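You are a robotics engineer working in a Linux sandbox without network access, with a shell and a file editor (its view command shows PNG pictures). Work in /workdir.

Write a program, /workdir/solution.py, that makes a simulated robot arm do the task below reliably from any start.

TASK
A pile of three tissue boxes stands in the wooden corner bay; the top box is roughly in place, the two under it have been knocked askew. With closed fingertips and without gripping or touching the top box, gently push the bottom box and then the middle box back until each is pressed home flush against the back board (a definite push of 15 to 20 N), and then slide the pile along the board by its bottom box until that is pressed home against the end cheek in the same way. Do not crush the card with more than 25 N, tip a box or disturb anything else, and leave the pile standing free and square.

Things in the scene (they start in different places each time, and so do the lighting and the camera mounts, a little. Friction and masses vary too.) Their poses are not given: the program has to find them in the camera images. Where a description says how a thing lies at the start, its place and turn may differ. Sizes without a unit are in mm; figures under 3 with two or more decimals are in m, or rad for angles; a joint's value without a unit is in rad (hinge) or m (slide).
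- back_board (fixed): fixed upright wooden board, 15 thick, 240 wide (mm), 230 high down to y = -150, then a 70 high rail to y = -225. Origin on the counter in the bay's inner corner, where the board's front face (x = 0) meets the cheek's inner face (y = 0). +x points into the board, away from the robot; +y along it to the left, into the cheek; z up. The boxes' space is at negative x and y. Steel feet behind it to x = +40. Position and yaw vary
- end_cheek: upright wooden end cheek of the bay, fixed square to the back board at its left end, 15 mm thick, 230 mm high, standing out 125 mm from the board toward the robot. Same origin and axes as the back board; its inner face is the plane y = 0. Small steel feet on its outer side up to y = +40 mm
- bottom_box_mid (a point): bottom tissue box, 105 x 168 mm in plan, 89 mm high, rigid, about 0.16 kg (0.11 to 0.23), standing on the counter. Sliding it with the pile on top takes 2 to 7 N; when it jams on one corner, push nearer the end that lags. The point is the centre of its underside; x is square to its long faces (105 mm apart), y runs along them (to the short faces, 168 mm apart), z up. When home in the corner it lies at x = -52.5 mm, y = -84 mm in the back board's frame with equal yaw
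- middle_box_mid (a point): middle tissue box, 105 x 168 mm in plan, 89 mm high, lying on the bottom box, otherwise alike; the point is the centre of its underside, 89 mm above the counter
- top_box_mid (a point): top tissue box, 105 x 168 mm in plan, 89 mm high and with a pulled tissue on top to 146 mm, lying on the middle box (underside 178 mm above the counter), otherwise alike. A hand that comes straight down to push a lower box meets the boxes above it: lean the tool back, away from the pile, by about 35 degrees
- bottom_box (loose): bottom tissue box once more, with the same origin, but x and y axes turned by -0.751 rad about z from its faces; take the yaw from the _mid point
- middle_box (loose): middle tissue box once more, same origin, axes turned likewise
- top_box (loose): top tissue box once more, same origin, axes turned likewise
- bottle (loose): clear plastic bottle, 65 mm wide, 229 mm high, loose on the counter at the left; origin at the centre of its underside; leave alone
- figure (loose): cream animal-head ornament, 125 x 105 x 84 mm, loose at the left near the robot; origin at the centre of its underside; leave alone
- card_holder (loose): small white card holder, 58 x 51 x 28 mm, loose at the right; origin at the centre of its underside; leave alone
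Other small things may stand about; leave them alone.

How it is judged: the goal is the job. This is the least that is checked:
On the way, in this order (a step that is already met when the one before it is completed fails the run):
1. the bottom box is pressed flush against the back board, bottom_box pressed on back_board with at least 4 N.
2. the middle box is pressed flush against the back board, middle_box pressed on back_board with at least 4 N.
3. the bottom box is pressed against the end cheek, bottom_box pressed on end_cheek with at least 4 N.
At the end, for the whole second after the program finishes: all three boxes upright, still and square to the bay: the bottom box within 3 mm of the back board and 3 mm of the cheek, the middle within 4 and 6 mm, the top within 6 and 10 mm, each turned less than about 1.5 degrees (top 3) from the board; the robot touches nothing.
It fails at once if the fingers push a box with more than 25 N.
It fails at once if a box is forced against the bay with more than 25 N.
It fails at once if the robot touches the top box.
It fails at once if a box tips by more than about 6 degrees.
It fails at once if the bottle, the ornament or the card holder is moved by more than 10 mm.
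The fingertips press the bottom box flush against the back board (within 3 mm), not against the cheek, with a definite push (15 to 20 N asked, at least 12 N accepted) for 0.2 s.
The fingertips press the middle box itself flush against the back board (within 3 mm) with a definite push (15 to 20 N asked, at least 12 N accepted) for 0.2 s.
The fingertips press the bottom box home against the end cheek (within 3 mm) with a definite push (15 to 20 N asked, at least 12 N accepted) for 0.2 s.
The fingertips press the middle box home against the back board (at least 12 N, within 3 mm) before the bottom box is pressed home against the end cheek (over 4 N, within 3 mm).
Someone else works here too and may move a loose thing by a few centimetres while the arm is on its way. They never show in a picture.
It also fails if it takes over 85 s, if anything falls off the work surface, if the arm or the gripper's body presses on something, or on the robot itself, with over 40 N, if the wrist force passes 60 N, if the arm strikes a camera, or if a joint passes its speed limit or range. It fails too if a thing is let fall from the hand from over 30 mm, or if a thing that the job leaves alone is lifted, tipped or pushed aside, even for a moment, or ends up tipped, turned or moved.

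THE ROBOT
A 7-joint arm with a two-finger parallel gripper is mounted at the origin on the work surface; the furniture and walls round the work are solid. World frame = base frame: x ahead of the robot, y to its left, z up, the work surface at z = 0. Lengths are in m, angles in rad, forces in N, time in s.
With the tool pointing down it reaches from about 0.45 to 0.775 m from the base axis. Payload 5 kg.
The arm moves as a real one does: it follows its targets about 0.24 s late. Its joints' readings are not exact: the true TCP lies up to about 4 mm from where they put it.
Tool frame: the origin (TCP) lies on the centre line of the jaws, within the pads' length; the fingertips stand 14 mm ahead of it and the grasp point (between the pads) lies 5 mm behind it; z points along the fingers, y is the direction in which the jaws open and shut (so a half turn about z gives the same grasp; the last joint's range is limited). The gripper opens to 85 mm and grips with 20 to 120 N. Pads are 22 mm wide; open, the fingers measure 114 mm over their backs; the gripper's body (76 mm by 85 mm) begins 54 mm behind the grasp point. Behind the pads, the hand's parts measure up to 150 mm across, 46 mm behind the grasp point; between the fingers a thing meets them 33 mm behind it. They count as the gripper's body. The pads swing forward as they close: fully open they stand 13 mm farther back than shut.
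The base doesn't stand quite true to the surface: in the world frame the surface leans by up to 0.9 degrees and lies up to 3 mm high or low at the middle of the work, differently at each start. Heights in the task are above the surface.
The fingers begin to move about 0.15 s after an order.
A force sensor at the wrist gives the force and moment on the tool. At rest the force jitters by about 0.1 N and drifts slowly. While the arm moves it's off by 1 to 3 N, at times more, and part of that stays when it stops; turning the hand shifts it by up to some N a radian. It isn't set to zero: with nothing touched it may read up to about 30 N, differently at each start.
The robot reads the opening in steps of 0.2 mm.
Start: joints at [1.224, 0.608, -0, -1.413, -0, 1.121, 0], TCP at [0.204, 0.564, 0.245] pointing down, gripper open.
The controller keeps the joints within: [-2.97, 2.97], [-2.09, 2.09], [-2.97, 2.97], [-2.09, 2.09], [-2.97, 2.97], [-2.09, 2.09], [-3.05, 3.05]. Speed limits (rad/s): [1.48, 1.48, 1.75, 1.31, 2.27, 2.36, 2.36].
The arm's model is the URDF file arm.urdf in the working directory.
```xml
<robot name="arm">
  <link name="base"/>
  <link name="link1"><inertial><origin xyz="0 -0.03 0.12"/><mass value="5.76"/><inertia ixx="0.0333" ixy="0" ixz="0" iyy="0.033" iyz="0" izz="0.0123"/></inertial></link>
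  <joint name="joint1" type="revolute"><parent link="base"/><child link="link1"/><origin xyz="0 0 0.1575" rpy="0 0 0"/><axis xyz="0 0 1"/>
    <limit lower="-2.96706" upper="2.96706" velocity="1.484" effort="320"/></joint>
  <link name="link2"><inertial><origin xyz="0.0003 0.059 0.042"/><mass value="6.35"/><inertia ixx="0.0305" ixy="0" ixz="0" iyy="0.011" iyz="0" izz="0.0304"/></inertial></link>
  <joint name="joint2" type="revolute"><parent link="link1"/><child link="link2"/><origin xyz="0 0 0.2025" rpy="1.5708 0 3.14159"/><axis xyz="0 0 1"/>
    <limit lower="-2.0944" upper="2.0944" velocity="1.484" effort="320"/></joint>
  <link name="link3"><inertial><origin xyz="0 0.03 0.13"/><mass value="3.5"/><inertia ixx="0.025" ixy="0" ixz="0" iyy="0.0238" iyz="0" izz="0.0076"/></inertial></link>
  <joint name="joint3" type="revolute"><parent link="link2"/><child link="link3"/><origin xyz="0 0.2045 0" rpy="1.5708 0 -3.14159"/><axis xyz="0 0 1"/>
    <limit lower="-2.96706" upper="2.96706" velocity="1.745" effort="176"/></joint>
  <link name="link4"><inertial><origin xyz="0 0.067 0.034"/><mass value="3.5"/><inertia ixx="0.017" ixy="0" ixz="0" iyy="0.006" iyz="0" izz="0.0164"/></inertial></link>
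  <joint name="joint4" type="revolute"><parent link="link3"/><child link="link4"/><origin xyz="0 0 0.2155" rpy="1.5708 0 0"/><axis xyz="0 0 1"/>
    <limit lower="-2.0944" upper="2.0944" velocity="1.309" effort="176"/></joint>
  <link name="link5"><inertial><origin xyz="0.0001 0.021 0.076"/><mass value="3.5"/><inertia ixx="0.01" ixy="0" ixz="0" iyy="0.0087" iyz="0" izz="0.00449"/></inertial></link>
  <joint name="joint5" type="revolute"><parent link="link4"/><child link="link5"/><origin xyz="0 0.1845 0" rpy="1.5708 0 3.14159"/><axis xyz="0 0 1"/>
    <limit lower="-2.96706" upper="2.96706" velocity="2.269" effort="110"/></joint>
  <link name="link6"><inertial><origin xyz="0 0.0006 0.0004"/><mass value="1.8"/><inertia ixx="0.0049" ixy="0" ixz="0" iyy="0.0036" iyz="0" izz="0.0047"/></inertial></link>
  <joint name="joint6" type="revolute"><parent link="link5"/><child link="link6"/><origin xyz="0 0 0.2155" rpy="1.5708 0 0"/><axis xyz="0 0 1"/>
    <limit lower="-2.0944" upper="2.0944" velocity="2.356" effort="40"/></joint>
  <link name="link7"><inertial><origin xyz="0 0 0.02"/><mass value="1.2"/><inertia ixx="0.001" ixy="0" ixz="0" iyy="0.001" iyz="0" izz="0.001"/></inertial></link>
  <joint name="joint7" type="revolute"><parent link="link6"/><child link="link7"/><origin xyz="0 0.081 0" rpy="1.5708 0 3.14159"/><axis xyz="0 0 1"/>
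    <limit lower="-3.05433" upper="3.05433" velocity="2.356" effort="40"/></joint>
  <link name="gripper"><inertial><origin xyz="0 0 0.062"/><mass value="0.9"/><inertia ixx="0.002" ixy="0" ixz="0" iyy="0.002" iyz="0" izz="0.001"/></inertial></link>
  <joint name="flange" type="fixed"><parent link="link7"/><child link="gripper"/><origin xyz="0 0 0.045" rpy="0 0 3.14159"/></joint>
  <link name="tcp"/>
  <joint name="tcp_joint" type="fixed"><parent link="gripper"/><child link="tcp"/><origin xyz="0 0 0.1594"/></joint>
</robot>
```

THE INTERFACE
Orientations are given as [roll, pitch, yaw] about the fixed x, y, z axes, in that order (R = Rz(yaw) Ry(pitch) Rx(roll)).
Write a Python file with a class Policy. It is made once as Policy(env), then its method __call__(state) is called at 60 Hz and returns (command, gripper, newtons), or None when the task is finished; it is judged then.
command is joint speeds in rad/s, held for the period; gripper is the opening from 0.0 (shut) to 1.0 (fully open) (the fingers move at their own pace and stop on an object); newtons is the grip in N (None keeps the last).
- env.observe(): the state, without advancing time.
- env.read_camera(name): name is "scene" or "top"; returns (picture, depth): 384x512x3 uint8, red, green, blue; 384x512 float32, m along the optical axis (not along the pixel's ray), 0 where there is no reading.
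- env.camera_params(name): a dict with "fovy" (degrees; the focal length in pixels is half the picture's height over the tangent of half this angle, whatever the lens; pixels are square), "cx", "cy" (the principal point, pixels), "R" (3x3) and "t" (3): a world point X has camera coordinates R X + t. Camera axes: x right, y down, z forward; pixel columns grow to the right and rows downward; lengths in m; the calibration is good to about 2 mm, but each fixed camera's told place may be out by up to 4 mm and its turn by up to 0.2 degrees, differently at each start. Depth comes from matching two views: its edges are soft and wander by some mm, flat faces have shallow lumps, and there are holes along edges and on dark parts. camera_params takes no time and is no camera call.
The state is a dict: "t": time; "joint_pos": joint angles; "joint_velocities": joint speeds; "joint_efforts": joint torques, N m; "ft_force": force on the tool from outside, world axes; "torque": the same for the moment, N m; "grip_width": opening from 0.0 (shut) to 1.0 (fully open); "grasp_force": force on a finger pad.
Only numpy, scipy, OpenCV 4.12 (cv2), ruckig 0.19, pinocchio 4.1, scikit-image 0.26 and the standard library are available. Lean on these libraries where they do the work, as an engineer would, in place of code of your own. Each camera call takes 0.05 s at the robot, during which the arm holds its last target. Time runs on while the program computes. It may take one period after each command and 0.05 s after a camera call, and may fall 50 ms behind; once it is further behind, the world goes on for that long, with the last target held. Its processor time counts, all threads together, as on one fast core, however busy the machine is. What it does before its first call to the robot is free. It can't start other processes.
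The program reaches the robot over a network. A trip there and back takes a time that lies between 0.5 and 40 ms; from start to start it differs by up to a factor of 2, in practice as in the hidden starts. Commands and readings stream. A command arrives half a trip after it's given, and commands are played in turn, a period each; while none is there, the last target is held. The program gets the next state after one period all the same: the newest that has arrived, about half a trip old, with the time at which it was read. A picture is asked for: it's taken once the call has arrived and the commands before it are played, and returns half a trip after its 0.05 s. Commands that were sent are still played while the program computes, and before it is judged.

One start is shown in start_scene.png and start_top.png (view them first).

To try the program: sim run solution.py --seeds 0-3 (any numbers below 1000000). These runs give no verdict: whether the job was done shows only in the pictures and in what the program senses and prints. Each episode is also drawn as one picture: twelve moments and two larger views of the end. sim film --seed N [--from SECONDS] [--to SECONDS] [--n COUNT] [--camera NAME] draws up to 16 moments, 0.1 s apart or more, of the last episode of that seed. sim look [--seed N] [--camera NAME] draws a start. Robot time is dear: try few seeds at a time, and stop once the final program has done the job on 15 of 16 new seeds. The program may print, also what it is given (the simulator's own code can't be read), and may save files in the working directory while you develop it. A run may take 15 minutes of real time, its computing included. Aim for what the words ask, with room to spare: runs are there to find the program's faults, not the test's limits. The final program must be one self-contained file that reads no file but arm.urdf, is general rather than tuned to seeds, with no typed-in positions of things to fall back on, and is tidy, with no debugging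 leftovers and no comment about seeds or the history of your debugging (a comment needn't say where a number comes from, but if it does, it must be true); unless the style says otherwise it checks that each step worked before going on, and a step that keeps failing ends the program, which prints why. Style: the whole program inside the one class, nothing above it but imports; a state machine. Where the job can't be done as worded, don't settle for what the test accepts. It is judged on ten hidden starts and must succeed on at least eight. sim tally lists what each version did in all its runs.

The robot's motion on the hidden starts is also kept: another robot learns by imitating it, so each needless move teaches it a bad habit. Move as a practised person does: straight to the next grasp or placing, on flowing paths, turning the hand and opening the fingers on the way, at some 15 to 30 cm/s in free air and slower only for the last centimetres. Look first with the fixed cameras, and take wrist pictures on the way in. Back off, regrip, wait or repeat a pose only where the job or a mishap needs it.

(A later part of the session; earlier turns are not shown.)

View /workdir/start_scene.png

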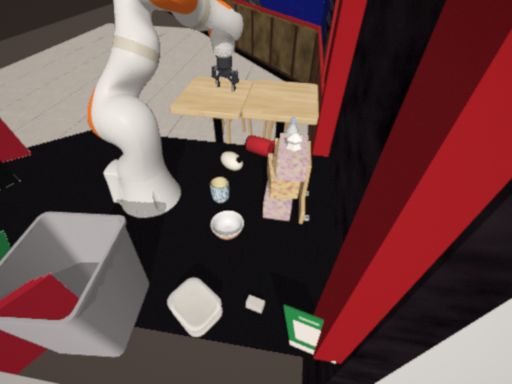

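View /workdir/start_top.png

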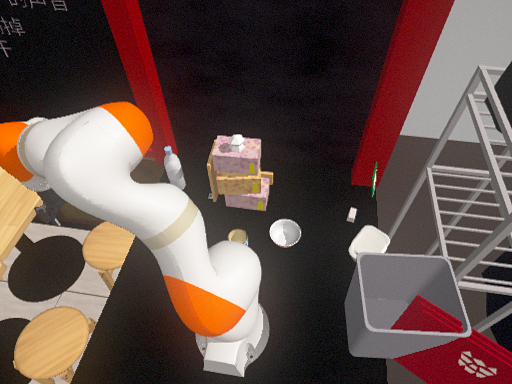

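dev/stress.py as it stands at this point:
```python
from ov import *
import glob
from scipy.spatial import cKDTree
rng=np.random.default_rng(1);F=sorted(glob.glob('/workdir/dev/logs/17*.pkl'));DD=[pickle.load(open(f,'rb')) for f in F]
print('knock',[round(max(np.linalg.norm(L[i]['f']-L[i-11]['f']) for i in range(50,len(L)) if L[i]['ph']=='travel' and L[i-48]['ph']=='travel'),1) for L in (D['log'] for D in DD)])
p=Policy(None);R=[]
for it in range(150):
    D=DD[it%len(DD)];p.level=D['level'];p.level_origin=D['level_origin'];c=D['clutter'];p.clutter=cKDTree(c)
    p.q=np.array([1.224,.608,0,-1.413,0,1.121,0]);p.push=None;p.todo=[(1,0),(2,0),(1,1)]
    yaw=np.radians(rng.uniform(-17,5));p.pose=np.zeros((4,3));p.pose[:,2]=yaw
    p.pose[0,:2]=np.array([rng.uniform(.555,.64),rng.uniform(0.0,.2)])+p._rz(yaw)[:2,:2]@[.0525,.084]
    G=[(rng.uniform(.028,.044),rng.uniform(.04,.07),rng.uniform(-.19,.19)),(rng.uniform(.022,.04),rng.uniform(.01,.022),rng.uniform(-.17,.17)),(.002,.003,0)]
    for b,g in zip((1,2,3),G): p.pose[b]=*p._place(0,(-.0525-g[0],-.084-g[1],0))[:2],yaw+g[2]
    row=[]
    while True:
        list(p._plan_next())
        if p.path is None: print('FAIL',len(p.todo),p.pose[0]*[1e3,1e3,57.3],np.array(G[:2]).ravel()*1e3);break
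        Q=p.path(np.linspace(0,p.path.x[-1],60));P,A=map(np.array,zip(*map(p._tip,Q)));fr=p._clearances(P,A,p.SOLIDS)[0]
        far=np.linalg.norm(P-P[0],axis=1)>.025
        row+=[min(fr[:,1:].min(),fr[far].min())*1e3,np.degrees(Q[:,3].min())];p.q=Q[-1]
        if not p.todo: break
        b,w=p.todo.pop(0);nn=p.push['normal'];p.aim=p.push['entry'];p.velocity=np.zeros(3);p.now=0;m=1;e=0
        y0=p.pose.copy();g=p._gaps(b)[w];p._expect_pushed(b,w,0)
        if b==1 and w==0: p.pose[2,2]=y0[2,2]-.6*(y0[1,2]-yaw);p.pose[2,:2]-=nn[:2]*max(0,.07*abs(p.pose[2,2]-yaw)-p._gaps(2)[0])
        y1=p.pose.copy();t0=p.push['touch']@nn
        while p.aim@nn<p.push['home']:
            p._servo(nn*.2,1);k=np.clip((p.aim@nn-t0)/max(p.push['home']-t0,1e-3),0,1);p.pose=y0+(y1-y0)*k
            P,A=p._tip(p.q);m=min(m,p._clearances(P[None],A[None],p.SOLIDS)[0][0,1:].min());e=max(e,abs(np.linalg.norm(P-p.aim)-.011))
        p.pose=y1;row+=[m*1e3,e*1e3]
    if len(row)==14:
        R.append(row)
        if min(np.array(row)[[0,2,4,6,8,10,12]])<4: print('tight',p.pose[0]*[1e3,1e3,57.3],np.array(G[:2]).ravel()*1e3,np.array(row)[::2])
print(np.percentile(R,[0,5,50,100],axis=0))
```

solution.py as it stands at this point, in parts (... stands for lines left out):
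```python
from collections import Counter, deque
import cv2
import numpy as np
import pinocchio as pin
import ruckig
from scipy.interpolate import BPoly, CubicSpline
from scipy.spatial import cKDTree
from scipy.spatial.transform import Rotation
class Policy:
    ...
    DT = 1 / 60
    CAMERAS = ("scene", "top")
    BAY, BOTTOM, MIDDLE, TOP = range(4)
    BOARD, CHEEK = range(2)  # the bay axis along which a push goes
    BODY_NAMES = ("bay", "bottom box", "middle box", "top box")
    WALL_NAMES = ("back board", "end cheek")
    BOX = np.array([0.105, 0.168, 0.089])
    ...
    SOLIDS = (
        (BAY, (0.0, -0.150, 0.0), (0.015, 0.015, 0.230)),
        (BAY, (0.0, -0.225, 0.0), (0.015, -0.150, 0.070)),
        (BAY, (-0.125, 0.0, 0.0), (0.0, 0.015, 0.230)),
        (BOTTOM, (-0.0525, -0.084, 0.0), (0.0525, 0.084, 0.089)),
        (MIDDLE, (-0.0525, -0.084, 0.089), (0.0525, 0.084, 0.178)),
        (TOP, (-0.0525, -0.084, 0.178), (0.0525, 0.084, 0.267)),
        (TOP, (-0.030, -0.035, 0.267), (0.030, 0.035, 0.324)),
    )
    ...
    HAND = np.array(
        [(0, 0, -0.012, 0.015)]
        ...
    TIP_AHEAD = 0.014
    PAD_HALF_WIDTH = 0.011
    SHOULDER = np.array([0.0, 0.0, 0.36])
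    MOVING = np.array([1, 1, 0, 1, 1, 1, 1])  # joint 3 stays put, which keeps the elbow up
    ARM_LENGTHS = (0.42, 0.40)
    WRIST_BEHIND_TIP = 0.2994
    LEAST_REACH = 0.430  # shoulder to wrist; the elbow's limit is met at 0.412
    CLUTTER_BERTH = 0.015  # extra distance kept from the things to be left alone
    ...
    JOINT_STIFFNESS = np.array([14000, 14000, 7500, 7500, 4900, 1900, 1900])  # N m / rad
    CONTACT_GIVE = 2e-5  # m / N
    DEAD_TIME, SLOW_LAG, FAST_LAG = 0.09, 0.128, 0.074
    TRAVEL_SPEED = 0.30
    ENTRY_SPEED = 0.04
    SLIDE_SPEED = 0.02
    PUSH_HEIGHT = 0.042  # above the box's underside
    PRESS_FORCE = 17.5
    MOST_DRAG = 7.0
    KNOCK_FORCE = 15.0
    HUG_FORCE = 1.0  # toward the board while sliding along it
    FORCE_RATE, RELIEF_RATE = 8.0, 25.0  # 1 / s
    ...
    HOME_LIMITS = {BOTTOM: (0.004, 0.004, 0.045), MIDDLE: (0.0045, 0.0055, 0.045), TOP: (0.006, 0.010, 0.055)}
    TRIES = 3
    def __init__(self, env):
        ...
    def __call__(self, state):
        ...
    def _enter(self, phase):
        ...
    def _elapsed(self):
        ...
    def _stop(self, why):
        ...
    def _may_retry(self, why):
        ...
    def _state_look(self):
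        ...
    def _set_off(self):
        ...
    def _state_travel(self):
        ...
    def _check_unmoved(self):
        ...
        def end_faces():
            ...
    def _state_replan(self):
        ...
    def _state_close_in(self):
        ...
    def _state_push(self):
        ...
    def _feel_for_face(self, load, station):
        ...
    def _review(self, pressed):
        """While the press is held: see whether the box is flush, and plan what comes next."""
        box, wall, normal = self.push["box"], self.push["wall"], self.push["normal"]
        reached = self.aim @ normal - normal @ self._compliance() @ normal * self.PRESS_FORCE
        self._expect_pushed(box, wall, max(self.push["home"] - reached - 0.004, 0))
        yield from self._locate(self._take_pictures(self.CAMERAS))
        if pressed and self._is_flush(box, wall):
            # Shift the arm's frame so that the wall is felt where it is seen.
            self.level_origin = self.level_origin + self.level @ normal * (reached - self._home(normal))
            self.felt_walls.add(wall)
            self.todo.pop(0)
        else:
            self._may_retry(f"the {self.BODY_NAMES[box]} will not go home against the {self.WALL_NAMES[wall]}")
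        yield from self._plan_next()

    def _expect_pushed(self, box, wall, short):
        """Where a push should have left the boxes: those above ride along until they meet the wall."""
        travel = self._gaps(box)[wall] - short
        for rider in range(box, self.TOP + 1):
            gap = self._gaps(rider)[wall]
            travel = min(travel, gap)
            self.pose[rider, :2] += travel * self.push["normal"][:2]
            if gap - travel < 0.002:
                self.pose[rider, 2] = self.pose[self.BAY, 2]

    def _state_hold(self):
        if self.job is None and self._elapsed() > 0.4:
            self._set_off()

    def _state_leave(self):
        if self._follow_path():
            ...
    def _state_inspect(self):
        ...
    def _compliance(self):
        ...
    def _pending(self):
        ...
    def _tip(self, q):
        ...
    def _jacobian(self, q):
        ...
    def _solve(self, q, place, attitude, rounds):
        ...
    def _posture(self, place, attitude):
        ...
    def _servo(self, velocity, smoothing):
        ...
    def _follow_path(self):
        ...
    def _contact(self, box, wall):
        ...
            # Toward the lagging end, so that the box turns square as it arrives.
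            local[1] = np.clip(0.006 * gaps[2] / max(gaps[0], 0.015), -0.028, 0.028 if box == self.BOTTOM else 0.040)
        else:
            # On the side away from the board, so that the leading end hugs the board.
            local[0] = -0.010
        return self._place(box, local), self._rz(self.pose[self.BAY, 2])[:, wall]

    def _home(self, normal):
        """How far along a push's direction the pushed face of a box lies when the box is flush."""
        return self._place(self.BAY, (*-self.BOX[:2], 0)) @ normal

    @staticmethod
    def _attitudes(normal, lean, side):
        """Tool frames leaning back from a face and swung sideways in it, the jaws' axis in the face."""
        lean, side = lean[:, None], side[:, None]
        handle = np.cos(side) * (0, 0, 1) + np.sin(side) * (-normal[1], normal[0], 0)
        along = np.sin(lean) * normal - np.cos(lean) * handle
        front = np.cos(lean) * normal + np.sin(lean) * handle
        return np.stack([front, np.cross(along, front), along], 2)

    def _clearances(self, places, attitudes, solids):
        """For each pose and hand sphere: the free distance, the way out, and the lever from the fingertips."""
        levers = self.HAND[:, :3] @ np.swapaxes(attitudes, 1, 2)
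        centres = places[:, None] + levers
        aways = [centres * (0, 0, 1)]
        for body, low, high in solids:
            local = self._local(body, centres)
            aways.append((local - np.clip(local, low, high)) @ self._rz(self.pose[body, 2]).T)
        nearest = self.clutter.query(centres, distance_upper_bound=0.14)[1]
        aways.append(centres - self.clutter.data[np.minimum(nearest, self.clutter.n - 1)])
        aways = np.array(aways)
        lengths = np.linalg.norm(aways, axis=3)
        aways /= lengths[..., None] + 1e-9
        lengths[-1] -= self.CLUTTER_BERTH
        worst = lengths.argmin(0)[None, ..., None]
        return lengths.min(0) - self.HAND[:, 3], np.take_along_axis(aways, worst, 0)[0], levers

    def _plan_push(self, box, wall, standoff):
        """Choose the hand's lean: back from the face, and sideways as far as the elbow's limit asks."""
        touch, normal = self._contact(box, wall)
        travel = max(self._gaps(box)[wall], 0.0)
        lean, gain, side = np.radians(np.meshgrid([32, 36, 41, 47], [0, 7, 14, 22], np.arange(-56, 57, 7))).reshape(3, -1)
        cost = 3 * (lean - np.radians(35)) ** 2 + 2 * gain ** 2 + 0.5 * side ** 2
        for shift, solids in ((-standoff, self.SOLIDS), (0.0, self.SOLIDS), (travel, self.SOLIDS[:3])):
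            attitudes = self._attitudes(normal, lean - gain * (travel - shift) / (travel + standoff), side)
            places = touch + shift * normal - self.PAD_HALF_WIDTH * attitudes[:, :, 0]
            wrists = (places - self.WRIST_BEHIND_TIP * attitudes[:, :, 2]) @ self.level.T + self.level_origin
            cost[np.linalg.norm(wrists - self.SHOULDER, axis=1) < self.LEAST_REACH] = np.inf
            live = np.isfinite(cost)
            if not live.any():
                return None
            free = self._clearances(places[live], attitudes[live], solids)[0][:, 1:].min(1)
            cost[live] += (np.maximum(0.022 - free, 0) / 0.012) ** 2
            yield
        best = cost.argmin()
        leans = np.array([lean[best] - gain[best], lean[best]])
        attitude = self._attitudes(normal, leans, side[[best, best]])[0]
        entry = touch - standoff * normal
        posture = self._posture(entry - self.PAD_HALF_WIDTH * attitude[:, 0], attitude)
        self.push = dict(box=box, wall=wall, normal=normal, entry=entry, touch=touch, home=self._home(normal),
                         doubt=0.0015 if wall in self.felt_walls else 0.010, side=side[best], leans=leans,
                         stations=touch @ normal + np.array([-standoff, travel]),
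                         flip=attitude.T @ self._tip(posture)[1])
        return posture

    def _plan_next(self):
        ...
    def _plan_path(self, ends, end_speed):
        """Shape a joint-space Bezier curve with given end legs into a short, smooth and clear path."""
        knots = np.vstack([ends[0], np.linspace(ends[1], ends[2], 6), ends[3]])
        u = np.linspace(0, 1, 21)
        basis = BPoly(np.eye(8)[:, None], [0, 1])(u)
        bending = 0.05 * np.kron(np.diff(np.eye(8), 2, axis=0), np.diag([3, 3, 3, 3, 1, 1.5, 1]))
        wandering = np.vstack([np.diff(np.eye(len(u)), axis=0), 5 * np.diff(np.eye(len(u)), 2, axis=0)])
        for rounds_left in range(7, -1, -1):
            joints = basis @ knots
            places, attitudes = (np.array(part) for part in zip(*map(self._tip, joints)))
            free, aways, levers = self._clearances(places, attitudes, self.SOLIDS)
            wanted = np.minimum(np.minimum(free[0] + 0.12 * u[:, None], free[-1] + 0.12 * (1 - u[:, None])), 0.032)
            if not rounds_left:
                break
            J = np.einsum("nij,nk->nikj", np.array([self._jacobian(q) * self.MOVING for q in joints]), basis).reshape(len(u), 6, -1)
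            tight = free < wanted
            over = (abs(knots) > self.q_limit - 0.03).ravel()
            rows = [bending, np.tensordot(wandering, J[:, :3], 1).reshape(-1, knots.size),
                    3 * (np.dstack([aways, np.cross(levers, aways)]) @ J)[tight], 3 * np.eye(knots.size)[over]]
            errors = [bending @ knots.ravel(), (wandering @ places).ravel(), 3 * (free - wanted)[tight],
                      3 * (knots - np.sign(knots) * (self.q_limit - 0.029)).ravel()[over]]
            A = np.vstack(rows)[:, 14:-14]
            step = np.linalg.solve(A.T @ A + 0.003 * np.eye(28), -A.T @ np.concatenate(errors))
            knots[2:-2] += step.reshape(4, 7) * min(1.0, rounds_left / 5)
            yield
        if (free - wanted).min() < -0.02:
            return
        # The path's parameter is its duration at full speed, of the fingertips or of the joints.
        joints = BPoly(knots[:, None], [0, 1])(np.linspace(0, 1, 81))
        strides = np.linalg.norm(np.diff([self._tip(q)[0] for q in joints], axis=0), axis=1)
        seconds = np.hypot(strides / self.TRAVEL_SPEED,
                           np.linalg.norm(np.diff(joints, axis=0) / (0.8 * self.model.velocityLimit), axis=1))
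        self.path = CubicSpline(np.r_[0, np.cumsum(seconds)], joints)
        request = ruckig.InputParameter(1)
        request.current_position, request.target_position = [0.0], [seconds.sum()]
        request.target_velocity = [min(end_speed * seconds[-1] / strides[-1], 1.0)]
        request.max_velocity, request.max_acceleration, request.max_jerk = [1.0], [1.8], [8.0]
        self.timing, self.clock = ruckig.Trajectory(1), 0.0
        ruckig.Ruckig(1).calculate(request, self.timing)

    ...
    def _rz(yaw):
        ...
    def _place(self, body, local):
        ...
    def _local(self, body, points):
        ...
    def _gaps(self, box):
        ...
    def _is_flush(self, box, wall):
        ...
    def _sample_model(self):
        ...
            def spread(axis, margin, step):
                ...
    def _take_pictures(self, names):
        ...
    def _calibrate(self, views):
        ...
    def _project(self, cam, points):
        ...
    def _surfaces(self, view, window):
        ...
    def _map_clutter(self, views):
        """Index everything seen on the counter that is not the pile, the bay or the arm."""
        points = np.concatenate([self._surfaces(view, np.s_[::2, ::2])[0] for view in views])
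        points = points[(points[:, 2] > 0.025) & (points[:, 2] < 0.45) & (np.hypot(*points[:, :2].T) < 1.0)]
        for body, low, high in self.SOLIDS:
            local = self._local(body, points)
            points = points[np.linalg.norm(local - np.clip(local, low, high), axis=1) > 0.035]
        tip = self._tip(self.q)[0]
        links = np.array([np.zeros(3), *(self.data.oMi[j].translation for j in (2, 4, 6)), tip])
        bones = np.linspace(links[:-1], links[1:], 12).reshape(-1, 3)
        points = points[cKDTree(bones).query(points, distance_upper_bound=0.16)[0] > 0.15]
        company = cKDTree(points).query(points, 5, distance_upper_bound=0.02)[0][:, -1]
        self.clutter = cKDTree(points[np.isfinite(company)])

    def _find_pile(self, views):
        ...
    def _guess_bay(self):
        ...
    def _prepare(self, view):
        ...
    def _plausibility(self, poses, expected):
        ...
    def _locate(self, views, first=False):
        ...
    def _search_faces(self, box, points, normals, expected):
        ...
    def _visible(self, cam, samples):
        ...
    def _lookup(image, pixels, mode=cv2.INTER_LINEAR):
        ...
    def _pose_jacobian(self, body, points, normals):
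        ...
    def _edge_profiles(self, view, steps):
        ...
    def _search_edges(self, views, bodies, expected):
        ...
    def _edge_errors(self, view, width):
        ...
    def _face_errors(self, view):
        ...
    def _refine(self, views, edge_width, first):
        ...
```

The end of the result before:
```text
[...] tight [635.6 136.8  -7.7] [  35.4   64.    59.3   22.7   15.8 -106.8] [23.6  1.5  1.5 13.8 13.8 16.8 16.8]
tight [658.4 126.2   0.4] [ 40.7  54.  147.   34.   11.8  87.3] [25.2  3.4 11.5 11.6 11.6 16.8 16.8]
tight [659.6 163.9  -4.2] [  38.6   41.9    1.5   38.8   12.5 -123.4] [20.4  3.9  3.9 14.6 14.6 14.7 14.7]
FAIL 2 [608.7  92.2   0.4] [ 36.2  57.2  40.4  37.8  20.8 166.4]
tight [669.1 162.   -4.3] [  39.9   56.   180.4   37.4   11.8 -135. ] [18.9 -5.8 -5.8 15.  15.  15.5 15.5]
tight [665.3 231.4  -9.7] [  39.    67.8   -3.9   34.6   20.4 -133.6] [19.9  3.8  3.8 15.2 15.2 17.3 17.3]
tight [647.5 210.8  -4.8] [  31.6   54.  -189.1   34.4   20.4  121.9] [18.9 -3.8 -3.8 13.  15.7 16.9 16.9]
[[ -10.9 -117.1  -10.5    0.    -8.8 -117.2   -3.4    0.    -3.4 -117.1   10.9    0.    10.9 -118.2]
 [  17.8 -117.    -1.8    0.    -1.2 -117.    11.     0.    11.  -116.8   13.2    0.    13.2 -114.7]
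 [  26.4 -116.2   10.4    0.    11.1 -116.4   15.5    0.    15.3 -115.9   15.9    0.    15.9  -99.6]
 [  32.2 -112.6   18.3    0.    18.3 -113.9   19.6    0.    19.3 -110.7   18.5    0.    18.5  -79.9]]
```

```bash
cd /workdir; python3 - <<'E'
s=open('solution.py').read()
def rep(a,b):
    global s
    assert s.count(a)==1,(s.count(a),a)
    s=s.replace(a,b)
a=s.index("    def _expect_pushed(");b=s.index("    def _state_hold(")
s=s[:a]+s[b:]
rep("        self._expect_pushed(box, wall, max(self.push[\"home\"] - reached - 0.004, 0))\n","        if reached > self.push[\"home\"] - 0.004:\n            self.pose = self._poses_after(box, wall)\n")
rep('''    def _home(self''','''    def _poses_after(self, box, wall):
        """The poses to expect once a box is flush: those above ride and turn with it until they meet the wall."""
        poses, normal = self.pose.copy(), self._rz(self.pose[self.BAY, 2])[:2, wall]
        travel, turn = self._gaps(box)[[wall, 2]]
        for rider in range(box, self.TOP + 1):
            gap, yaw = self._gaps(rider)[[wall, 2]]
            yaw = np.clip(yaw - 0.6 * turn, -0.16, 0.16) if box < rider < self.TOP and wall == self.BOARD else 0.0
            travel = min(travel, gap - 0.07 * abs(yaw))
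            poses[rider] = *(poses[rider, :2] + travel * normal), poses[self.BAY, 2] + yaw
        return poses

    def _home(self''')
rep("def _clearances(self, places, attitudes, solids):","def _clearances(self, places, attitudes, poses):")
rep('''        for body, low, high in solids:
            local = self._local(body, centres)
            aways.append((local - np.clip(local, low, high)) @ self._rz(self.pose[body, 2]).T)''','''        for body, low, high in self.SOLIDS:
            R = self._rz(poses[body, 2])
            local = (centres - poses[body] * (1, 1, 0)) @ R
            aways.append((local - np.clip(local, low, high)) @ R.T)''')
rep("for shift, solids in ((-standoff, self.SOLIDS), (0.0, self.SOLIDS), (travel, self.SOLIDS[:3])):","for shift, poses in ((-standoff, self.pose), (0.0, self.pose), (travel, self._poses_after(box, wall))):")
rep("attitudes[live], solids)","attitudes[live], poses)")
rep("self._clearances(places, attitudes, self.SOLIDS)","self._clearances(places, attitudes, self.pose)")
rep("        lean, gain, side = np.radians(np.meshgrid([32, 36, 41, 47], [0, 7, 14, 22], np.arange(-56, 57, 7))).reshape(3, -1)\n",
"        choices = np.meshgrid([28, 32, 36, 41, 47], [0, 7, 14, 22], np.arange(-77, 78, 7))\n        lean, gain, side = np.radians(choices).reshape(3, -1)\n")
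open('solution.py','w').write(s)
s=open('dev/stress.py').read()
s=s.replace("p.SOLIDS","p.pose").replace("p._expect_pushed(b,w,0)","p.pose=p._poses_after(b,w)")
s='\n'.join(l for l in s.split('\n') if 'if b==1 and w==0' not in l)
s=s.replace("p.q=Q[-1]","p.q=Q[-1];LS.append(np.degrees([*p.push['leans'],p.push['side']]))").replace("    row=[]","    row=[];LS=[]").replace("np.array(row)[::2])","np.array(row)[::2],*LS[:2])")
open('dev/stress.py','w').write(s)
E
cd dev; OMP_NUM_THREADS=1 python3 stress.py
```

```text
knock [np.float64(2.4), np.float64(3.0), np.float64(2.7), np.float64(2.4), np.float64(2.5), np.float64(2.5), np.float64(2.3), np.float64(2.1)]
tight [630.8  90.5   2.5] [  41.2   41.9 -154.7   39.3   19.   -55.1] [17.5  3.1  8.1 16.  16.  17.3 17.3] [ 6. 28. 56.] [ 34.  41. -77.]
tight [613.6 116.9  -0.4] [32.4 56.5 21.8 31.  15.1 25.7] [16.7  2.9  8.3 12.5 12.5 18.6 18.6] [14. 28. 56.] [ 25.  32. -77.]
tight [645.8 139.5   0.9] [ 32.6  68.4 175.5  33.6  13.3  71.9] [25.2  2.9 10.2 15.6 15.6 17.2 17.2] [18. 32. 49.] [34. 41. 70.]
tight [620.9 119.9   3.9] [ 33.6  42.5  56.9  28.6  16.7 138. ] [17.7  3.   5.8 14.8 14.8 17.9 17.9] [10. 32. 56.] [ 29.  36. -77.]
tight [618.3 118.9  -7.5] [  40.2   44.8 -114.2   27.1   17.3  114.4] [17.7  0.3  0.3 15.1 16.1 15.7 16.8] [10. 32. 56.] [40. 47. 70.]
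FAIL 1 [702.4 264.7 -12.7] [  39.4   66.2  -86.7   34.    21.1 -154.8]
FAIL 1 [708.4 252.  -13.6] [  30.3   69.2  -89.1   38.1   20.9 -161.9]
tight [611.7 129.5   0.3] [ 41.2  58.5   4.5  28.7  11.6 -14.7] [13.3 -2.8 10.4 12.8 12.8 17.2 17.2] [ 6. 28. 56.] [ 25.  32. -77.]
tight [651.  203.3   4.7] [ 43.8  66.6 189.7  39.2  18.  -66.2] [19.1 -0.7 -0.7 17.8 17.8 18.6 18.6] [ 14.  36. -49.] [34. 41. 63.]
tight [635.6 136.8  -7.7] [  35.4   64.    59.3   22.7   15.8 -106.8] [23.6  1.5  1.5 16.2 15.1 19.3 19.3] [22. 36. 49.] [34. 41. 63.]
tight [658.4 126.2   0.4] [ 40.7  54.  147.   34.   11.8  87.3] [25.2  3.4 11.5 18.8 14.5 19.3 19.3] [18. 32. 49.] [40. 47. 77.]
tight [608.7  92.2   0.4] [ 36.2  57.2  40.4  37.8  20.8 166.4] [ 7.7 -3.7  1.3  9.9  9.9 19.3 19.3] [10. 32. 63.] [ 25.  32. -77.]
[[   7.7 -117.    -3.7    0.    -0.7 -117.3    9.9    0.     9.8 -117.1   12.4    0.    12.4 -116.6]
 [  15.9 -116.9    3.     0.     5.1 -117.    13.     0.    11.9 -116.9   15.4    0.    15.4 -112.8]
 [  25.2 -115.8   12.4    0.    13.6 -116.5   16.5    0.    15.9 -115.9   18.3    0.    18.3  -96.2]
 [  32.8 -109.    19.7    0.    20.4 -114.6   20.3    0.    19.4 -111.4   19.4    0.    19.4  -77.9]]
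```

```bash
cd /workdir; python3 - <<'E'
s=open('solution.py').read()
a="        for shift, poses in"
s=s.replace(a,"""        if self.push is not None and self.push["wall"] == wall:
            cost += 0.5 * (side - self.push["side"]) ** 2
"""+a)
open('solution.py','w').write(s)
E
cd dev; sed "s/        if (free - wanted).min() < -0.02:/        if (free - wanted).min() < -0.014:\n            k=np.unravel_index((free-wanted).argmin(),free.shape);print('   path',len(self.todo),k,free[k]*1e3,wanted[k]*1e3,(places[k[0]]+levers[k])*1e3,aways[k],self.pose[0]*1e3)\n        if (free - wanted).min() < -0.02:/" ../solution.py > soldbg.py; sed 's/^p=Policy(None)/import soldbg;p=soldbg.Policy(None)/' stress.py > st2.py; OMP_NUM_THREADS=1 python3 st2.py | grep -v tight
```

```text
knock [np.float64(2.4), np.float64(3.0), np.float64(2.7), np.float64(2.4), np.float64(2.5), np.float64(2.5), np.float64(2.3), np.float64(2.1)]
   path 1 (np.int64(17), np.int64(0)) 17.657598127072855 32.0 [ 507.2 -151.3   64.5] [-0.2 -1.   0. ] [633.8 100.7 -61. ]
   path 1 (np.int64(8), np.int64(2)) 15.447606555652914 32.0 [524.4 100.  134.7] [-1.  -0.3  0. ] [682.8 278.1 -99.6]
   path 1 (np.int64(9), np.int64(2)) 4.093943498851286 32.0 [533.6  94.9 135.5] [-0.9 -0.3  0. ] [ 702.4  264.7 -222.4]
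FAIL 1 [702.4 264.7 -12.7] [  39.4   66.2  -86.7   34.    21.1 -154.8]
   path 1 (np.int64(9), np.int64(2)) 4.968777312392338 32.0 [535.6  88.1 137.1] [-1.  -0.2  0. ] [ 708.4  252.  -236.7]
FAIL 1 [708.4 252.  -13.6] [  30.3   69.2  -89.1   38.1   20.9 -161.9]
   path 1 (np.int64(17), np.int64(0)) 13.871610017236375 32.0 [ 502.  -134.1   65.1] [-0.4 -0.9  0. ] [617.3 127.4   3.3]
   path 1 (np.int64(17), np.int64(0)) 17.876432392948324 32.0 [ 501.7 -129.9   66.2] [-0.2 -1.   0. ] [611.7 129.5   5.3]
   path 1 (np.int64(9), np.int64(3)) 17.52222908921155 32.0 [530.8  19.6 158.8] [-0.9 -0.5  0. ] [ 703.3  204.1 -187.2]
   path 1 (np.int64(9), np.int64(2)) 14.65478855049835 32.0 [525.3  50.9 133.1] [-1.  -0.2  0. ] [ 687.9  222.9 -123.4]
   path 3 (np.int64(18), np.int64(7)) 10.580389050726081 25.43206889383553 [370.4  59.8  80.8] [1.  0.2 0.1] [608.7  92.2   7.5]
   path 1 (np.int64(10), np.int64(15)) 14.4011801925856 32.0 [455.4 -35.8 385.2] [-0.8 -0.1  0.6] [608.7  92.2   7.5]
   path 1 (np.int64(18), np.int64(5)) 17.114475324887536 31.926213845652967 [ 453.3 -110.    89.6] [0.7 0.2 0.7] [ 624.4  188.7 -116.3]
[[   7.7 -117.    -3.7    0.    -0.7 -117.2    0.4    0.     0.4 -117.1   12.4    0.    12.4 -116.6]
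 [  15.9 -116.9    3.     0.     5.1 -117.    12.1    0.    11.4 -116.9   15.4    0.    15.4 -112.8]
 [  25.2 -115.8   12.4    0.    13.6 -116.5   16.1    0.    15.8 -115.9   18.3    0.    18.3  -96.2]
 [  32.8 -109.    19.7    0.    20.4 -114.6   20.3    0.    19.4 -110.4   19.4    0.    19.4  -77.9]]
```

```bash
cd /workdir; python3 - <<'E'
s=open('solution.py').read()
def rep(a,b):
    global s
    assert s.count(a)==1,(s.count(a),a)
    s=s.replace(a,b)
rep("for rounds_left in range(7, -1, -1):","for rounds in range(21):")
rep("            if not rounds_left:\n","            if rounds == 20 or (rounds >= 6 and (free - wanted).min() > -0.008):\n")
rep("* min(1.0, rounds_left / 5)","* min(1.0, 3 / (rounds + 1))")
rep("3 * (np.dstack([aways","4 * (np.dstack([aways");rep("3 * (free - wanted)[tight]","4 * (free - wanted)[tight]")
rep("(free - wanted).min() < -0.02:","(free - wanted).min() < -0.025:")
open('solution.py','w').write(s)
E
cd dev; sed "s/        if (free - wanted).min() < -0.025:/        if (free - wanted).min() < -0.010:\n            k=np.unravel_index((free-wanted).argmin(),free.shape);print('   path',len(self.todo),k,free[k]*1e3,wanted[k]*1e3,(places[k[0]]+levers[k])*1e3,aways[k],self.pose[0]*1e3)\n        if (free - wanted).min() < -0.025:/" ../solution.py > soldbg.py;  OMP_NUM_THREADS=1 python3 st2.py; cd ..; sed -n 1,420p solution.py
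```

```text
knock [np.float64(2.4), np.float64(3.0), np.float64(2.7), np.float64(2.4), np.float64(2.5), np.float64(2.5), np.float64(2.3), np.float64(2.1)]
tight [630.8  90.5   2.5] [  41.2   41.9 -154.7   39.3   19.   -55.1] [17.5  3.1  8.1 13.5 13.5 17.3 17.3] [ 6. 28. 56.] [ 29.  36. -63.]
tight [613.6 116.9  -0.4] [32.4 56.5 21.8 31.  15.1 25.7] [16.7  2.9  8.3  7.2  7.2 18.6 18.6] [14. 28. 56.] [29. 36. 70.]
   path 1 (np.int64(18), np.int64(5)) 21.89648279828997 32.0 [443.2 -68.2  84.5] [0.5 0.4 0.8] [ 624.9  202.8 -156.2]
tight [645.8 139.5   0.9] [ 32.6  68.4 175.5  33.6  13.3  71.9] [25.2  2.9 10.2 15.6 15.6 17.2 17.2] [18. 32. 49.] [34. 41. 70.]
tight [620.9 119.9   3.9] [ 33.6  42.5  56.9  28.6  16.7 138. ] [17.7  3.   5.8  3.1  3.1 17.9 17.9] [10. 32. 56.] [29. 36. 70.]
tight [618.3 118.9  -7.5] [  40.2   44.8 -114.2   27.1   17.3  114.4] [17.7  0.3  0.3 15.1 16.1 15.7 16.8] [10. 32. 56.] [40. 47. 70.]
tight [611.7 129.5   0.3] [ 41.2  58.5   4.5  28.7  11.6 -14.7] [13.5 -2.8 10.4 11.7 11.7 17.2 17.2] [ 6. 28. 56.] [29. 36. 77.]
tight [651.  203.3   4.7] [ 43.8  66.6 189.7  39.2  18.  -66.2] [19.1 -0.7 -0.7 12.1 17.8 18.6 18.6] [ 14.  36. -49.] [ 34.  41. -77.]
tight [635.6 136.8  -7.7] [  35.4   64.    59.3   22.7   15.8 -106.8] [23.6  1.5  1.5 13.8 13.8 19.3 19.3] [22. 36. 49.] [29. 36. 49.]
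tight [658.4 126.2   0.4] [ 40.7  54.  147.   34.   11.8  87.3] [25.2  3.4 11.5 18.8 14.5 19.3 19.3] [18. 32. 49.] [40. 47. 77.]
   path 3 (np.int64(18), np.int64(7)) 11.360445963191971 25.43206889383553 [370.5  61.7  82.4] [0.9 0.3 0.1] [608.7  92.2   7.5]
   path 2 (np.int64(3), np.int64(9)) 21.091755027272406 32.0 [447.7  35.8  74.4] [-0.9 -0.1 -0.4] [608.7  92.2   7.5]
tight [608.7  92.2   0.4] [ 36.2  57.2  40.4  37.8  20.8 166.4] [ 7.7 -3.7  1.3  0.4  0.4 19.3 19.3] [10. 32. 63.] [29. 36. 77.]
[[   7.7 -117.    -3.7    0.    -0.7 -117.2    0.4    0.     0.4 -117.1   12.4    0.    12.4 -116.6]
 [  16.  -116.9    3.     0.     5.1 -117.    12.1    0.    11.3 -116.9   15.4    0.    15.4 -113.1]
 [  25.2 -115.7   12.2    0.    13.5 -116.4   16.2    0.    15.6 -115.9   18.2    0.    18.2  -96.6]
 [  32.8 -109.    19.7    0.    20.4 -114.5   20.3    0.    19.  -110.5   19.4    0.    19.4  -77.9]]
from collections import Counter, deque

import cv2
import numpy as np
import pinocchio as pin
import ruckig
from scipy.interpolate import BPoly, CubicSpline
from scipy.spatial import cKDTree
from scipy.spatial.transform import Rotation


class Policy:
    """Squares a pile of three tissue boxes into a corner bay with three fingertip pushes.

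    States: look -> (travel -> close_in -> push -> hold) for each push -> leave -> inspect -> done;
    close_in turns off to replan if a box has been moved in the meantime.
    Places are in the counter frame: the world frame, levelled to the counter's surface.
    Fitting and planning are generators, advanced one slice per control period.
    """

    DT = 1 / 60
    CAMERAS = ("scene", "top")
    BAY, BOTTOM, MIDDLE, TOP = range(4)
    BOARD, CHEEK = range(2)  # the bay axis along which a push goes
    BODY_NAMES = ("bay", "bottom box", "middle box", "top box")
    WALL_NAMES = ("back board", "end cheek")
    BOX = np.array([0.105, 0.168, 0.089])
    # Cuboids as (body, low corner, high corner) in the body's frame; the last is the pulled tissue.
    SOLIDS = (
        (BAY, (0.0, -0.150, 0.0), (0.015, 0.015, 0.230)),
        (BAY, (0.0, -0.225, 0.0), (0.015, -0.150, 0.070)),
        (BAY, (-0.125, 0.0, 0.0), (0.0, 0.015, 0.230)),
        (BOTTOM, (-0.0525, -0.084, 0.0), (0.0525, 0.084, 0.089)),
        (MIDDLE, (-0.0525, -0.084, 0.089), (0.0525, 0.084, 0.178)),
        (TOP, (-0.0525, -0.084, 0.178), (0.0525, 0.084, 0.267)),
        (TOP, (-0.030, -0.035, 0.267), (0.030, 0.035, 0.324)),
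    )
    # The shut hand and the wrist as spheres (x, y, z, radius) about the fingertips, pads first.
    HAND = np.array(
        [(0, 0, -0.012, 0.015)]
        + [(0, side * y, z, r) for side in (-1, 1)
           for y, z, r in ((0.020, -0.045, 0.020), (0.048, -0.070, 0.022), (0.048, -0.100, 0.022))]
        + [(x, y, -0.088, 0.020) for x in (-0.021, 0.021) for y in (-0.022, 0.022)]
        + [(0, 0, z, r) for z, r in ((-0.125, 0.045), (-0.160, 0.045), (-0.210, 0.056),
                                     (-0.255, 0.062), (-0.300, 0.080))])
    TIP_AHEAD = 0.014
    PAD_HALF_WIDTH = 0.011
    SHOULDER = np.array([0.0, 0.0, 0.36])
    MOVING = np.array([1, 1, 0, 1, 1, 1, 1])  # joint 3 stays put, which keeps the elbow up
    ARM_LENGTHS = (0.42, 0.40)
    WRIST_BEHIND_TIP = 0.2994
    LEAST_REACH = 0.430  # shoulder to wrist; the elbow's limit is met at 0.412

    CLUTTER_BERTH = 0.015  # extra distance kept from the things to be left alone

    # The arm's give and lag, estimated from logged presses and moves; joint 7 bears no load in a push.
    JOINT_STIFFNESS = np.array([14000, 14000, 7500, 7500, 4900, 1900, 1900])  # N m / rad
    CONTACT_GIVE = 2e-5  # m / N
    DEAD_TIME, SLOW_LAG, FAST_LAG = 0.09, 0.128, 0.074

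    TRAVEL_SPEED = 0.30
    ENTRY_SPEED = 0.04
    SLIDE_SPEED = 0.02
    PUSH_HEIGHT = 0.042  # above the box's underside
    PRESS_FORCE = 17.5
    MOST_DRAG = 7.0
    KNOCK_FORCE = 15.0
    HUG_FORCE = 1.0  # toward the board while sliding along it
    FORCE_RATE, RELIEF_RATE = 8.0, 25.0  # 1 / s
    # Gaps to the board and the cheek, and yaw, beyond which the cameras can tell that a box is not home.
    HOME_LIMITS = {BOTTOM: (0.004, 0.004, 0.045), MIDDLE: (0.0045, 0.0055, 0.045), TOP: (0.006, 0.010, 0.055)}
    TRIES = 3

    def __init__(self, env):
        cv2.setNumThreads(1)
        self.env = env
        self.model = pin.buildModelFromUrdf("arm.urdf")
        tcp = self.model.frames[self.model.getFrameId("tcp")]
        ahead = pin.SE3(np.eye(3), np.array([0, 0, self.TIP_AHEAD]))
        self.tip_frame = self.model.addFrame(
            pin.Frame("tip", tcp.parentJoint, tcp.placement * ahead, pin.FrameType.OP_FRAME))
        self.data = self.model.createData()
        self.q_limit = self.model.upperPositionLimit - 0.03
        self._sample_model()
        self.todo = [(self.BOTTOM, self.BOARD), (self.MIDDLE, self.BOARD), (self.BOTTOM, self.CHEEK)]
        self.failures = Counter()
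        self.felt_walls = set()  # the walls whose place is known by touch
        self.forces = deque(maxlen=12)
        self.strides = deque(maxlen=60)  # (time, displacement) of the latest fingertip orders
        self.q = self.push = self.job = None
        self.abandoned = False
        self.phase, self.since = "look", 0.0

    def __call__(self, state):
        self.now = state["t"]
        self.measured = np.array(state["joint_pos"])
        self.opening = state["grip_width"]
        self.forces.append(np.array(state["ft_force"]))
        if self.q is None:
            self.q = self.measured
        if self.job is not None and next(self.job, "finished") == "finished":
            self.job = None
        before = self.q
        if self.phase != "done":
            getattr(self, "_state_" + self.phase)()
        if self.phase == "done":
            return None
        speed = (self.q - before) / self.DT
        speed /= max(1.0, np.max(abs(speed) / (0.85 * self.model.velocityLimit)))
        self.q = before + speed * self.DT
        return speed, 0.0, 40.0

    # ------------------------------------------------------------------ states

    def _enter(self, phase):
        self.phase, self.since = phase, self.now

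    def _elapsed(self):
        return self.now - self.since

    def _stop(self, why):
        print("Stopped:", why)
        self._enter("done")

    def _may_retry(self, why):
        """Count a failure; once it has recurred too often, abandon the job and say why."""
        self.failures[why] += 1
        if self.failures[why] < self.TRIES:
            return True
        print("Giving up:", why)
        self.todo, self.abandoned = [], True
        return False

    def _state_look(self):
        views = self._take_pictures(self.CAMERAS)
        self._calibrate(views)
        if self._find_pile(views):
            list(self._locate(views, first=True))
            if self.support.min() > 50 and self._gaps(self.TOP)[:2].min() > -0.003:
                self._map_clutter(views)
                list(self._plan_next())
                self._set_off()
                return
        if not self._may_retry("the pile and its bay cannot be made out in the pictures"):
            self._enter("done")

    def _set_off(self):
        if self.path is None:
            self._stop("there is no clear way for the hand within the arm's reach")
        else:
            self._enter("travel" if self.todo else "leave")

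    def _state_travel(self):
        arrived = self._follow_path()
        if self._elapsed() > 0.8 and np.linalg.norm(self.forces[-1] - self.forces[0]) > self.KNOCK_FORCE:
            self._stop("the hand met something on its way")
        elif arrived and self.opening > 0.1:
            self._stop("the fingers did not shut")
        elif arrived:
            self.aim, self.velocity = self.push["entry"], self.ENTRY_SPEED * self.push["normal"]
            self.job = self._check_unmoved()
            self._enter("close_in")

    def _check_unmoved(self):
        """A last look on the way in; the earlier two-camera fit stands unless a box has been moved."""
        def end_faces():
            return np.array([self._place(body, (0, -self.BOX[1] / 2, 0)) for body in range(4)])

        known, faces = self.pose.copy(), end_faces()
        yield from self._locate(self._take_pictures(self.CAMERAS[:1]))
        moved = (np.linalg.norm(end_faces() - faces, axis=1) > 0.009) | (abs(self.pose - known)[:, 2] > 0.16)
        if moved.any():
            self._enter("replan")
            self._may_retry("the boxes keep being moved")
            yield from self._locate(self._take_pictures(self.CAMERAS))
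            yield from self._plan_next()
        else:
            self.pose = known

    def _state_replan(self):
        if self.job is None:
            self._set_off()

    def _state_close_in(self):
        """Slow down toward the face, and zero the force sensor just short of it."""
        push = self.push
        room = (push["touch"] - self.aim) @ push["normal"] - 0.008
        self._servo(np.clip(3 * room + self.SLIDE_SPEED, 0, self.ENTRY_SPEED) * push["normal"], 0.3)
        if self.job is None and room < 0:
            self.bias, self.drag = np.mean(self.forces, 0), 1.0
            self.touched, self.evidence = False, 0.0
            self._enter("push")

    def _state_push(self):
        """Slide the box up to its wall, slowing as it nears, and let the force rise to the press."""
        push = self.push
        normal, along_board = push["normal"], push["wall"] == self.CHEEK
        force = (self.bias - (self.forces[-1] + self.forces[-2]) / 2) @ self.level
        load = force @ normal
        give, pending = self._compliance(), self._pending()
        if not self.touched:
            self._feel_for_face(load, (self.aim - pending) @ normal)
        left = push["home"] - self.aim @ normal
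        free_run = left - push["doubt"]
        board = self._rz(self.pose[self.BAY, 2])[:, self.BOARD]
        lacking = self.PRESS_FORCE * normal + self.HUG_FORCE * board * along_board - force
        self.drag = np.clip(self.drag + self.DT * (load - self.drag), 1.0, self.MOST_DRAG)
        if load > 2.0 + (self.drag if free_run < 0.006 else self.MOST_DRAG):
            # Order the deflection that gives the press, less what the lagging arm has still to do.
            shortfall = give @ lacking - pending
            velocity = shortfall * (self.FORCE_RATE if shortfall @ normal > 0 else self.RELIEF_RATE)
        else:
            # Near the wall, go no faster than the force can be caught; sideways, yield to the box.
            axes = np.array([normal, np.cross((0, 0, 1), normal), (0, 0, 1)])
            stiffness = np.diag(axes @ np.linalg.inv(give) @ axes.T)
            rates = self.FORCE_RATE * ((1.4, 1, 1) * (axes @ lacking) / stiffness - axes @ pending)
            rates[0] = max(rates[0], min(1.6 * free_run, self.SLIDE_SPEED))
            rates[1:] *= 0.5 * self.touched
            velocity = rates @ axes + along_board * 0.02 * rates[0] * np.clip(1 - force @ board / 2, -1, 1) * board
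        self._servo(velocity, 1.0)
        pressed = abs(load - self.PRESS_FORCE) < 1.2 and np.linalg.norm(np.linalg.solve(give, pending)) < 2.0
        if pressed or left < -0.015 or self._elapsed() > 15.0:
            self.job = self._review(pressed)
            self._enter("hold")

    def _feel_for_face(self, load, station):
        """Find the first touch by a running sum; it ties the pictures to the arm and so places the wall."""
        push = self.push
        if self.evidence == 0:
            self.onset = station
        self.evidence = max(0.0, self.evidence + load - 0.3)
        self.touched = self.evidence > 2.0
        late = self.onset - push["touch"] @ push["normal"]
        if self.touched and push["wall"] not in self.felt_walls and abs(late) < 0.010:
            push["home"] += late
            push["doubt"] = 0.0005 + (station - self.onset) + 0.5 * max(late, 0)

    def _review(self, pressed):
        """While the press is held: see whether the box is flush, and plan what comes next."""
        box, wall, normal = self.push["box"], self.push["wall"], self.push["normal"]
        reached = self.aim @ normal - normal @ self._compliance() @ normal * self.PRESS_FORCE
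        if reached > self.push["home"] - 0.004:
            self.pose = self._poses_after(box, wall)
        yield from self._locate(self._take_pictures(self.CAMERAS))
        if pressed and self._is_flush(box, wall):
            # Shift the arm's frame so that the wall is felt where it is seen.
            self.level_origin = self.level_origin + self.level @ normal * (reached - self._home(normal))
            self.felt_walls.add(wall)
            self.todo.pop(0)
        else:
            self._may_retry(f"the {self.BODY_NAMES[box]} will not go home against the {self.WALL_NAMES[wall]}")
        yield from self._plan_next()

    def _state_hold(self):
        if self.job is None and self._elapsed() > 0.4:
            self._set_off()

    def _state_leave(self):
        if self._follow_path():
            self._enter("done" if self.abandoned else "inspect")

    def _state_inspect(self):
        """With the hand clear, check the pile; a lower box that is out of place is pushed again."""
        if self._elapsed() < 0.2:
            return
        list(self._locate(self._take_pictures(self.CAMERAS)))
        self.todo = [(box, wall) for wall in (self.BOARD, self.CHEEK) for box in (self.BOTTOM, self.MIDDLE)
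                     if not self._is_flush(box, wall)]
        if self.todo and self._may_retry("the pile does not stay square"):
            list(self._plan_next())
            self._set_off()
        elif not (self._is_flush(self.TOP, self.BOARD) and self._is_flush(self.TOP, self.CHEEK)):
            self._stop("the top box is out of place and must not be touched")
        else:
            self._enter("done")

    # ------------------------------------------------------------------ force model

    def _compliance(self):
        """How far the fingertips' target must move per newton of contact force (3 x 3)."""
        J = self._jacobian(self.q)[:3]
        return J / self.JOINT_STIFFNESS @ J.T + self.CONTACT_GIVE * np.eye(3)

    def _pending(self):
        """The part of the ordered fingertip motion that the lagging arm has yet to make."""
        times, strides = (np.array(part) for part in zip(*self.strides))
        age, slow, fast = np.maximum(self.now - times - self.DEAD_TIME, 0), self.SLOW_LAG, self.FAST_LAG
        return (slow * np.exp(-age / slow) - fast * np.exp(-age / fast)) / (slow - fast) @ strides

    # ------------------------------------------------------------------ kinematics

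    def _tip(self, q):
        pin.framesForwardKinematics(self.model, self.data, q)
        placement = self.data.oMf[self.tip_frame]
        return (placement.translation - self.level_origin) @ self.level, self.level.T @ placement.rotation

    def _jacobian(self, q):
        J = pin.computeFrameJacobian(self.model, self.data, q, self.tip_frame, pin.LOCAL_WORLD_ALIGNED)
        return np.vstack([self.level.T @ J[:3], self.level.T @ J[3:]])

    def _solve(self, q, place, attitude, rounds):
        """Damped inverse kinematics; at a joint's limit the attitude yields before the place."""
        weight = np.repeat([1.0, 0.1], 3)
        for _ in range(rounds):
            now, turned = self._tip(q)
            J = self._jacobian(q) * weight[:, None] * self.MOVING
            error = np.r_[place - now, pin.log3(attitude @ turned.T)] * weight
            J[:, (abs(q) >= self.q_limit) & (q * (J.T @ error) > 0)] = 0
            q = np.clip(q + J.T @ np.linalg.solve(J @ J.T + 1e-4 * np.eye(6), error), -self.q_limit, self.q_limit)
        return q

    def _posture(self, place, attitude):
        """Joint angles for a tool pose: elbow up, wrist bent as at the start, hand turned the short way."""
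        wrist = self.level @ (place - self.WRIST_BEHIND_TIP * attitude[:, 2]) + self.level_origin - self.SHOULDER
        upper, fore = self.ARM_LENGTHS
        bend = np.arccos(np.clip((wrist @ wrist - upper ** 2 - fore ** 2) / (2 * upper * fore), -1, 1))
        q = np.zeros(7)
        q[0], q[3] = np.arctan2(wrist[1], wrist[0]), -bend
        q[1] = np.arctan2(np.hypot(*wrist[:2]), wrist[2]) - np.arctan2(fore * np.sin(bend), upper + fore * np.cos(bend))
        # The tool's frame is a half turn about z from the last joint's.
        turn = Rotation.from_matrix(self._rz(np.pi) @ self._tip(q)[1].T @ attitude)
        q[4:] = turn.as_euler("ZYZ")
        rolls = q[6] + np.pi * np.arange(-2, 3)
        rolls = rolls[abs(rolls) < self.q_limit[6] - 0.3]
        spin = (q[0] - q[4] - rolls) - (self.q[0] - self.q[4] - self.q[6])
        q[6] = rolls[np.argmin(2 * abs(spin) + abs(rolls - self.q[6]))]
        return q

    def _servo(self, velocity, smoothing):
        """Move the pads' leading edge on by one period; the hand leans further back as it advances."""
        push = self.push
        self.velocity = self.velocity + smoothing * (velocity - self.velocity)
        self.aim = self.aim + self.velocity * self.DT
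        self.strides.append((self.now, self.velocity * self.DT))
        lean = np.interp(self.aim @ push["normal"], push["stations"], push["leans"])
        attitude = self._attitudes(push["normal"], np.array([lean]), np.array([push["side"]]))[0]
        place = self.aim - self.PAD_HALF_WIDTH * attitude[:, 0]
        self.q = self._solve(self.q, place, attitude @ push["flip"], 2)

    def _follow_path(self):
        """Advance along the planned path by one period; True at its end."""
        self.clock = min(self.clock + self.DT, self.timing.duration)
        self.q = self.path(self.timing.at_time(self.clock)[0][0])
        return self.clock >= self.timing.duration

    # ------------------------------------------------------------------ planning

    def _contact(self, box, wall):
        """Where on a box's face to push it toward a wall, and the direction of the push."""
        gaps = self._gaps(box)
        local = np.array([0.0, 0.0, (box - 1) * self.BOX[2] + self.PUSH_HEIGHT])
        local[wall] = -self.BOX[wall] / 2
        if wall == self.BOARD:
            # Toward the lagging end, so that the box turns square as it arrives.
            local[1] = np.clip(0.006 * gaps[2] / max(gaps[0], 0.015), -0.028, 0.028 if box == self.BOTTOM else 0.040)
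        else:
            # On the side away from the board, so that the leading end hugs the board.
            local[0] = -0.010
        return self._place(box, local), self._rz(self.pose[self.BAY, 2])[:, wall]

    def _poses_after(self, box, wall):
        """The poses to expect once a box is flush: those above ride and turn with it until they meet the wall."""
        poses, normal = self.pose.copy(), self._rz(self.pose[self.BAY, 2])[:2, wall]
        travel, turn = self._gaps(box)[[wall, 2]]
        for rider in range(box, self.TOP + 1):
            gap, yaw = self._gaps(rider)[[wall, 2]]
            yaw = np.clip(yaw - 0.6 * turn, -0.16, 0.16) if box < rider < self.TOP and wall == self.BOARD else 0.0
            travel = min(travel, gap - 0.07 * abs(yaw))
            poses[rider] = *(poses[rider, :2] + travel * normal), poses[self.BAY, 2] + yaw
        return poses

    def _home(self, normal):
        """How far along a push's direction the pushed face of a box lies when the box is flush."""
        return self._place(self.BAY, (*-self.BOX[:2], 0)) @ normal

    @staticmethod
    def _attitudes(normal, lean, side):
        """Tool frames leaning back from a face and swung sideways in it, the jaws' axis in the face."""
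        lean, side = lean[:, None], side[:, None]
        handle = np.cos(side) * (0, 0, 1) + np.sin(side) * (-normal[1], normal[0], 0)
        along = np.sin(lean) * normal - np.cos(lean) * handle
        front = np.cos(lean) * normal + np.sin(lean) * handle
        return np.stack([front, np.cross(along, front), along], 2)

    def _clearances(self, places, attitudes, poses):
        """For each pose and hand sphere: the free distance, the way out, and the lever from the fingertips."""
        levers = self.HAND[:, :3] @ np.swapaxes(attitudes, 1, 2)
        centres = places[:, None] + levers
        aways = [centres * (0, 0, 1)]
        for body, low, high in self.SOLIDS:
            R = self._rz(poses[body, 2])
            local = (centres - poses[body] * (1, 1, 0)) @ R
            aways.append((local - np.clip(local, low, high)) @ R.T)
        nearest = self.clutter.query(centres, distance_upper_bound=0.14)[1]
        aways.append(centres - self.clutter.data[np.minimum(nearest, self.clutter.n - 1)])
        aways = np.array(aways)
        lengths = np.linalg.norm(aways, axis=3)
        aways /= lengths[..., None] + 1e-9
        lengths[-1] -= self.CLUTTER_BERTH
        worst = lengths.argmin(0)[None, ..., None]
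        return lengths.min(0) - self.HAND[:, 3], np.take_along_axis(aways, worst, 0)[0], levers

    def _plan_push(self, box, wall, standoff):
        """Choose the hand's lean: back from the face, and sideways as far as the elbow's limit asks."""
        touch, normal = self._contact(box, wall)
        travel = max(self._gaps(box)[wall], 0.0)
        choices = np.meshgrid([28, 32, 36, 41, 47], [0, 7, 14, 22], np.arange(-77, 78, 7))
        lean, gain, side = np.radians(choices).reshape(3, -1)
        cost = 3 * (lean - np.radians(35)) ** 2 + 2 * gain ** 2 + 0.5 * side ** 2
        if self.push is not None and self.push["wall"] == wall:
            cost += 0.5 * (side - self.push["side"]) ** 2
        for shift, poses in ((-standoff, self.pose), (0.0, self.pose), (travel, self._poses_after(box, wall))):
            attitudes = self._attitudes(normal, lean - gain * (travel - shift) / (travel + standoff), side)
            places = touch + shift * normal - self.PAD_HALF_WIDTH * attitudes[:, :, 0]
            wrists = (places - self.WRIST_BEHIND_TIP * attitudes[:, :, 2]) @ self.level.T + self.level_origin
            cost[np.linalg.norm(wrists - self.SHOULDER, axis=1) < self.LEAST_REACH] = np.inf
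            live = np.isfinite(cost)
            if not live.any():
                return None
            free = self._clearances(places[live], attitudes[live], poses)[0][:, 1:].min(1)
```

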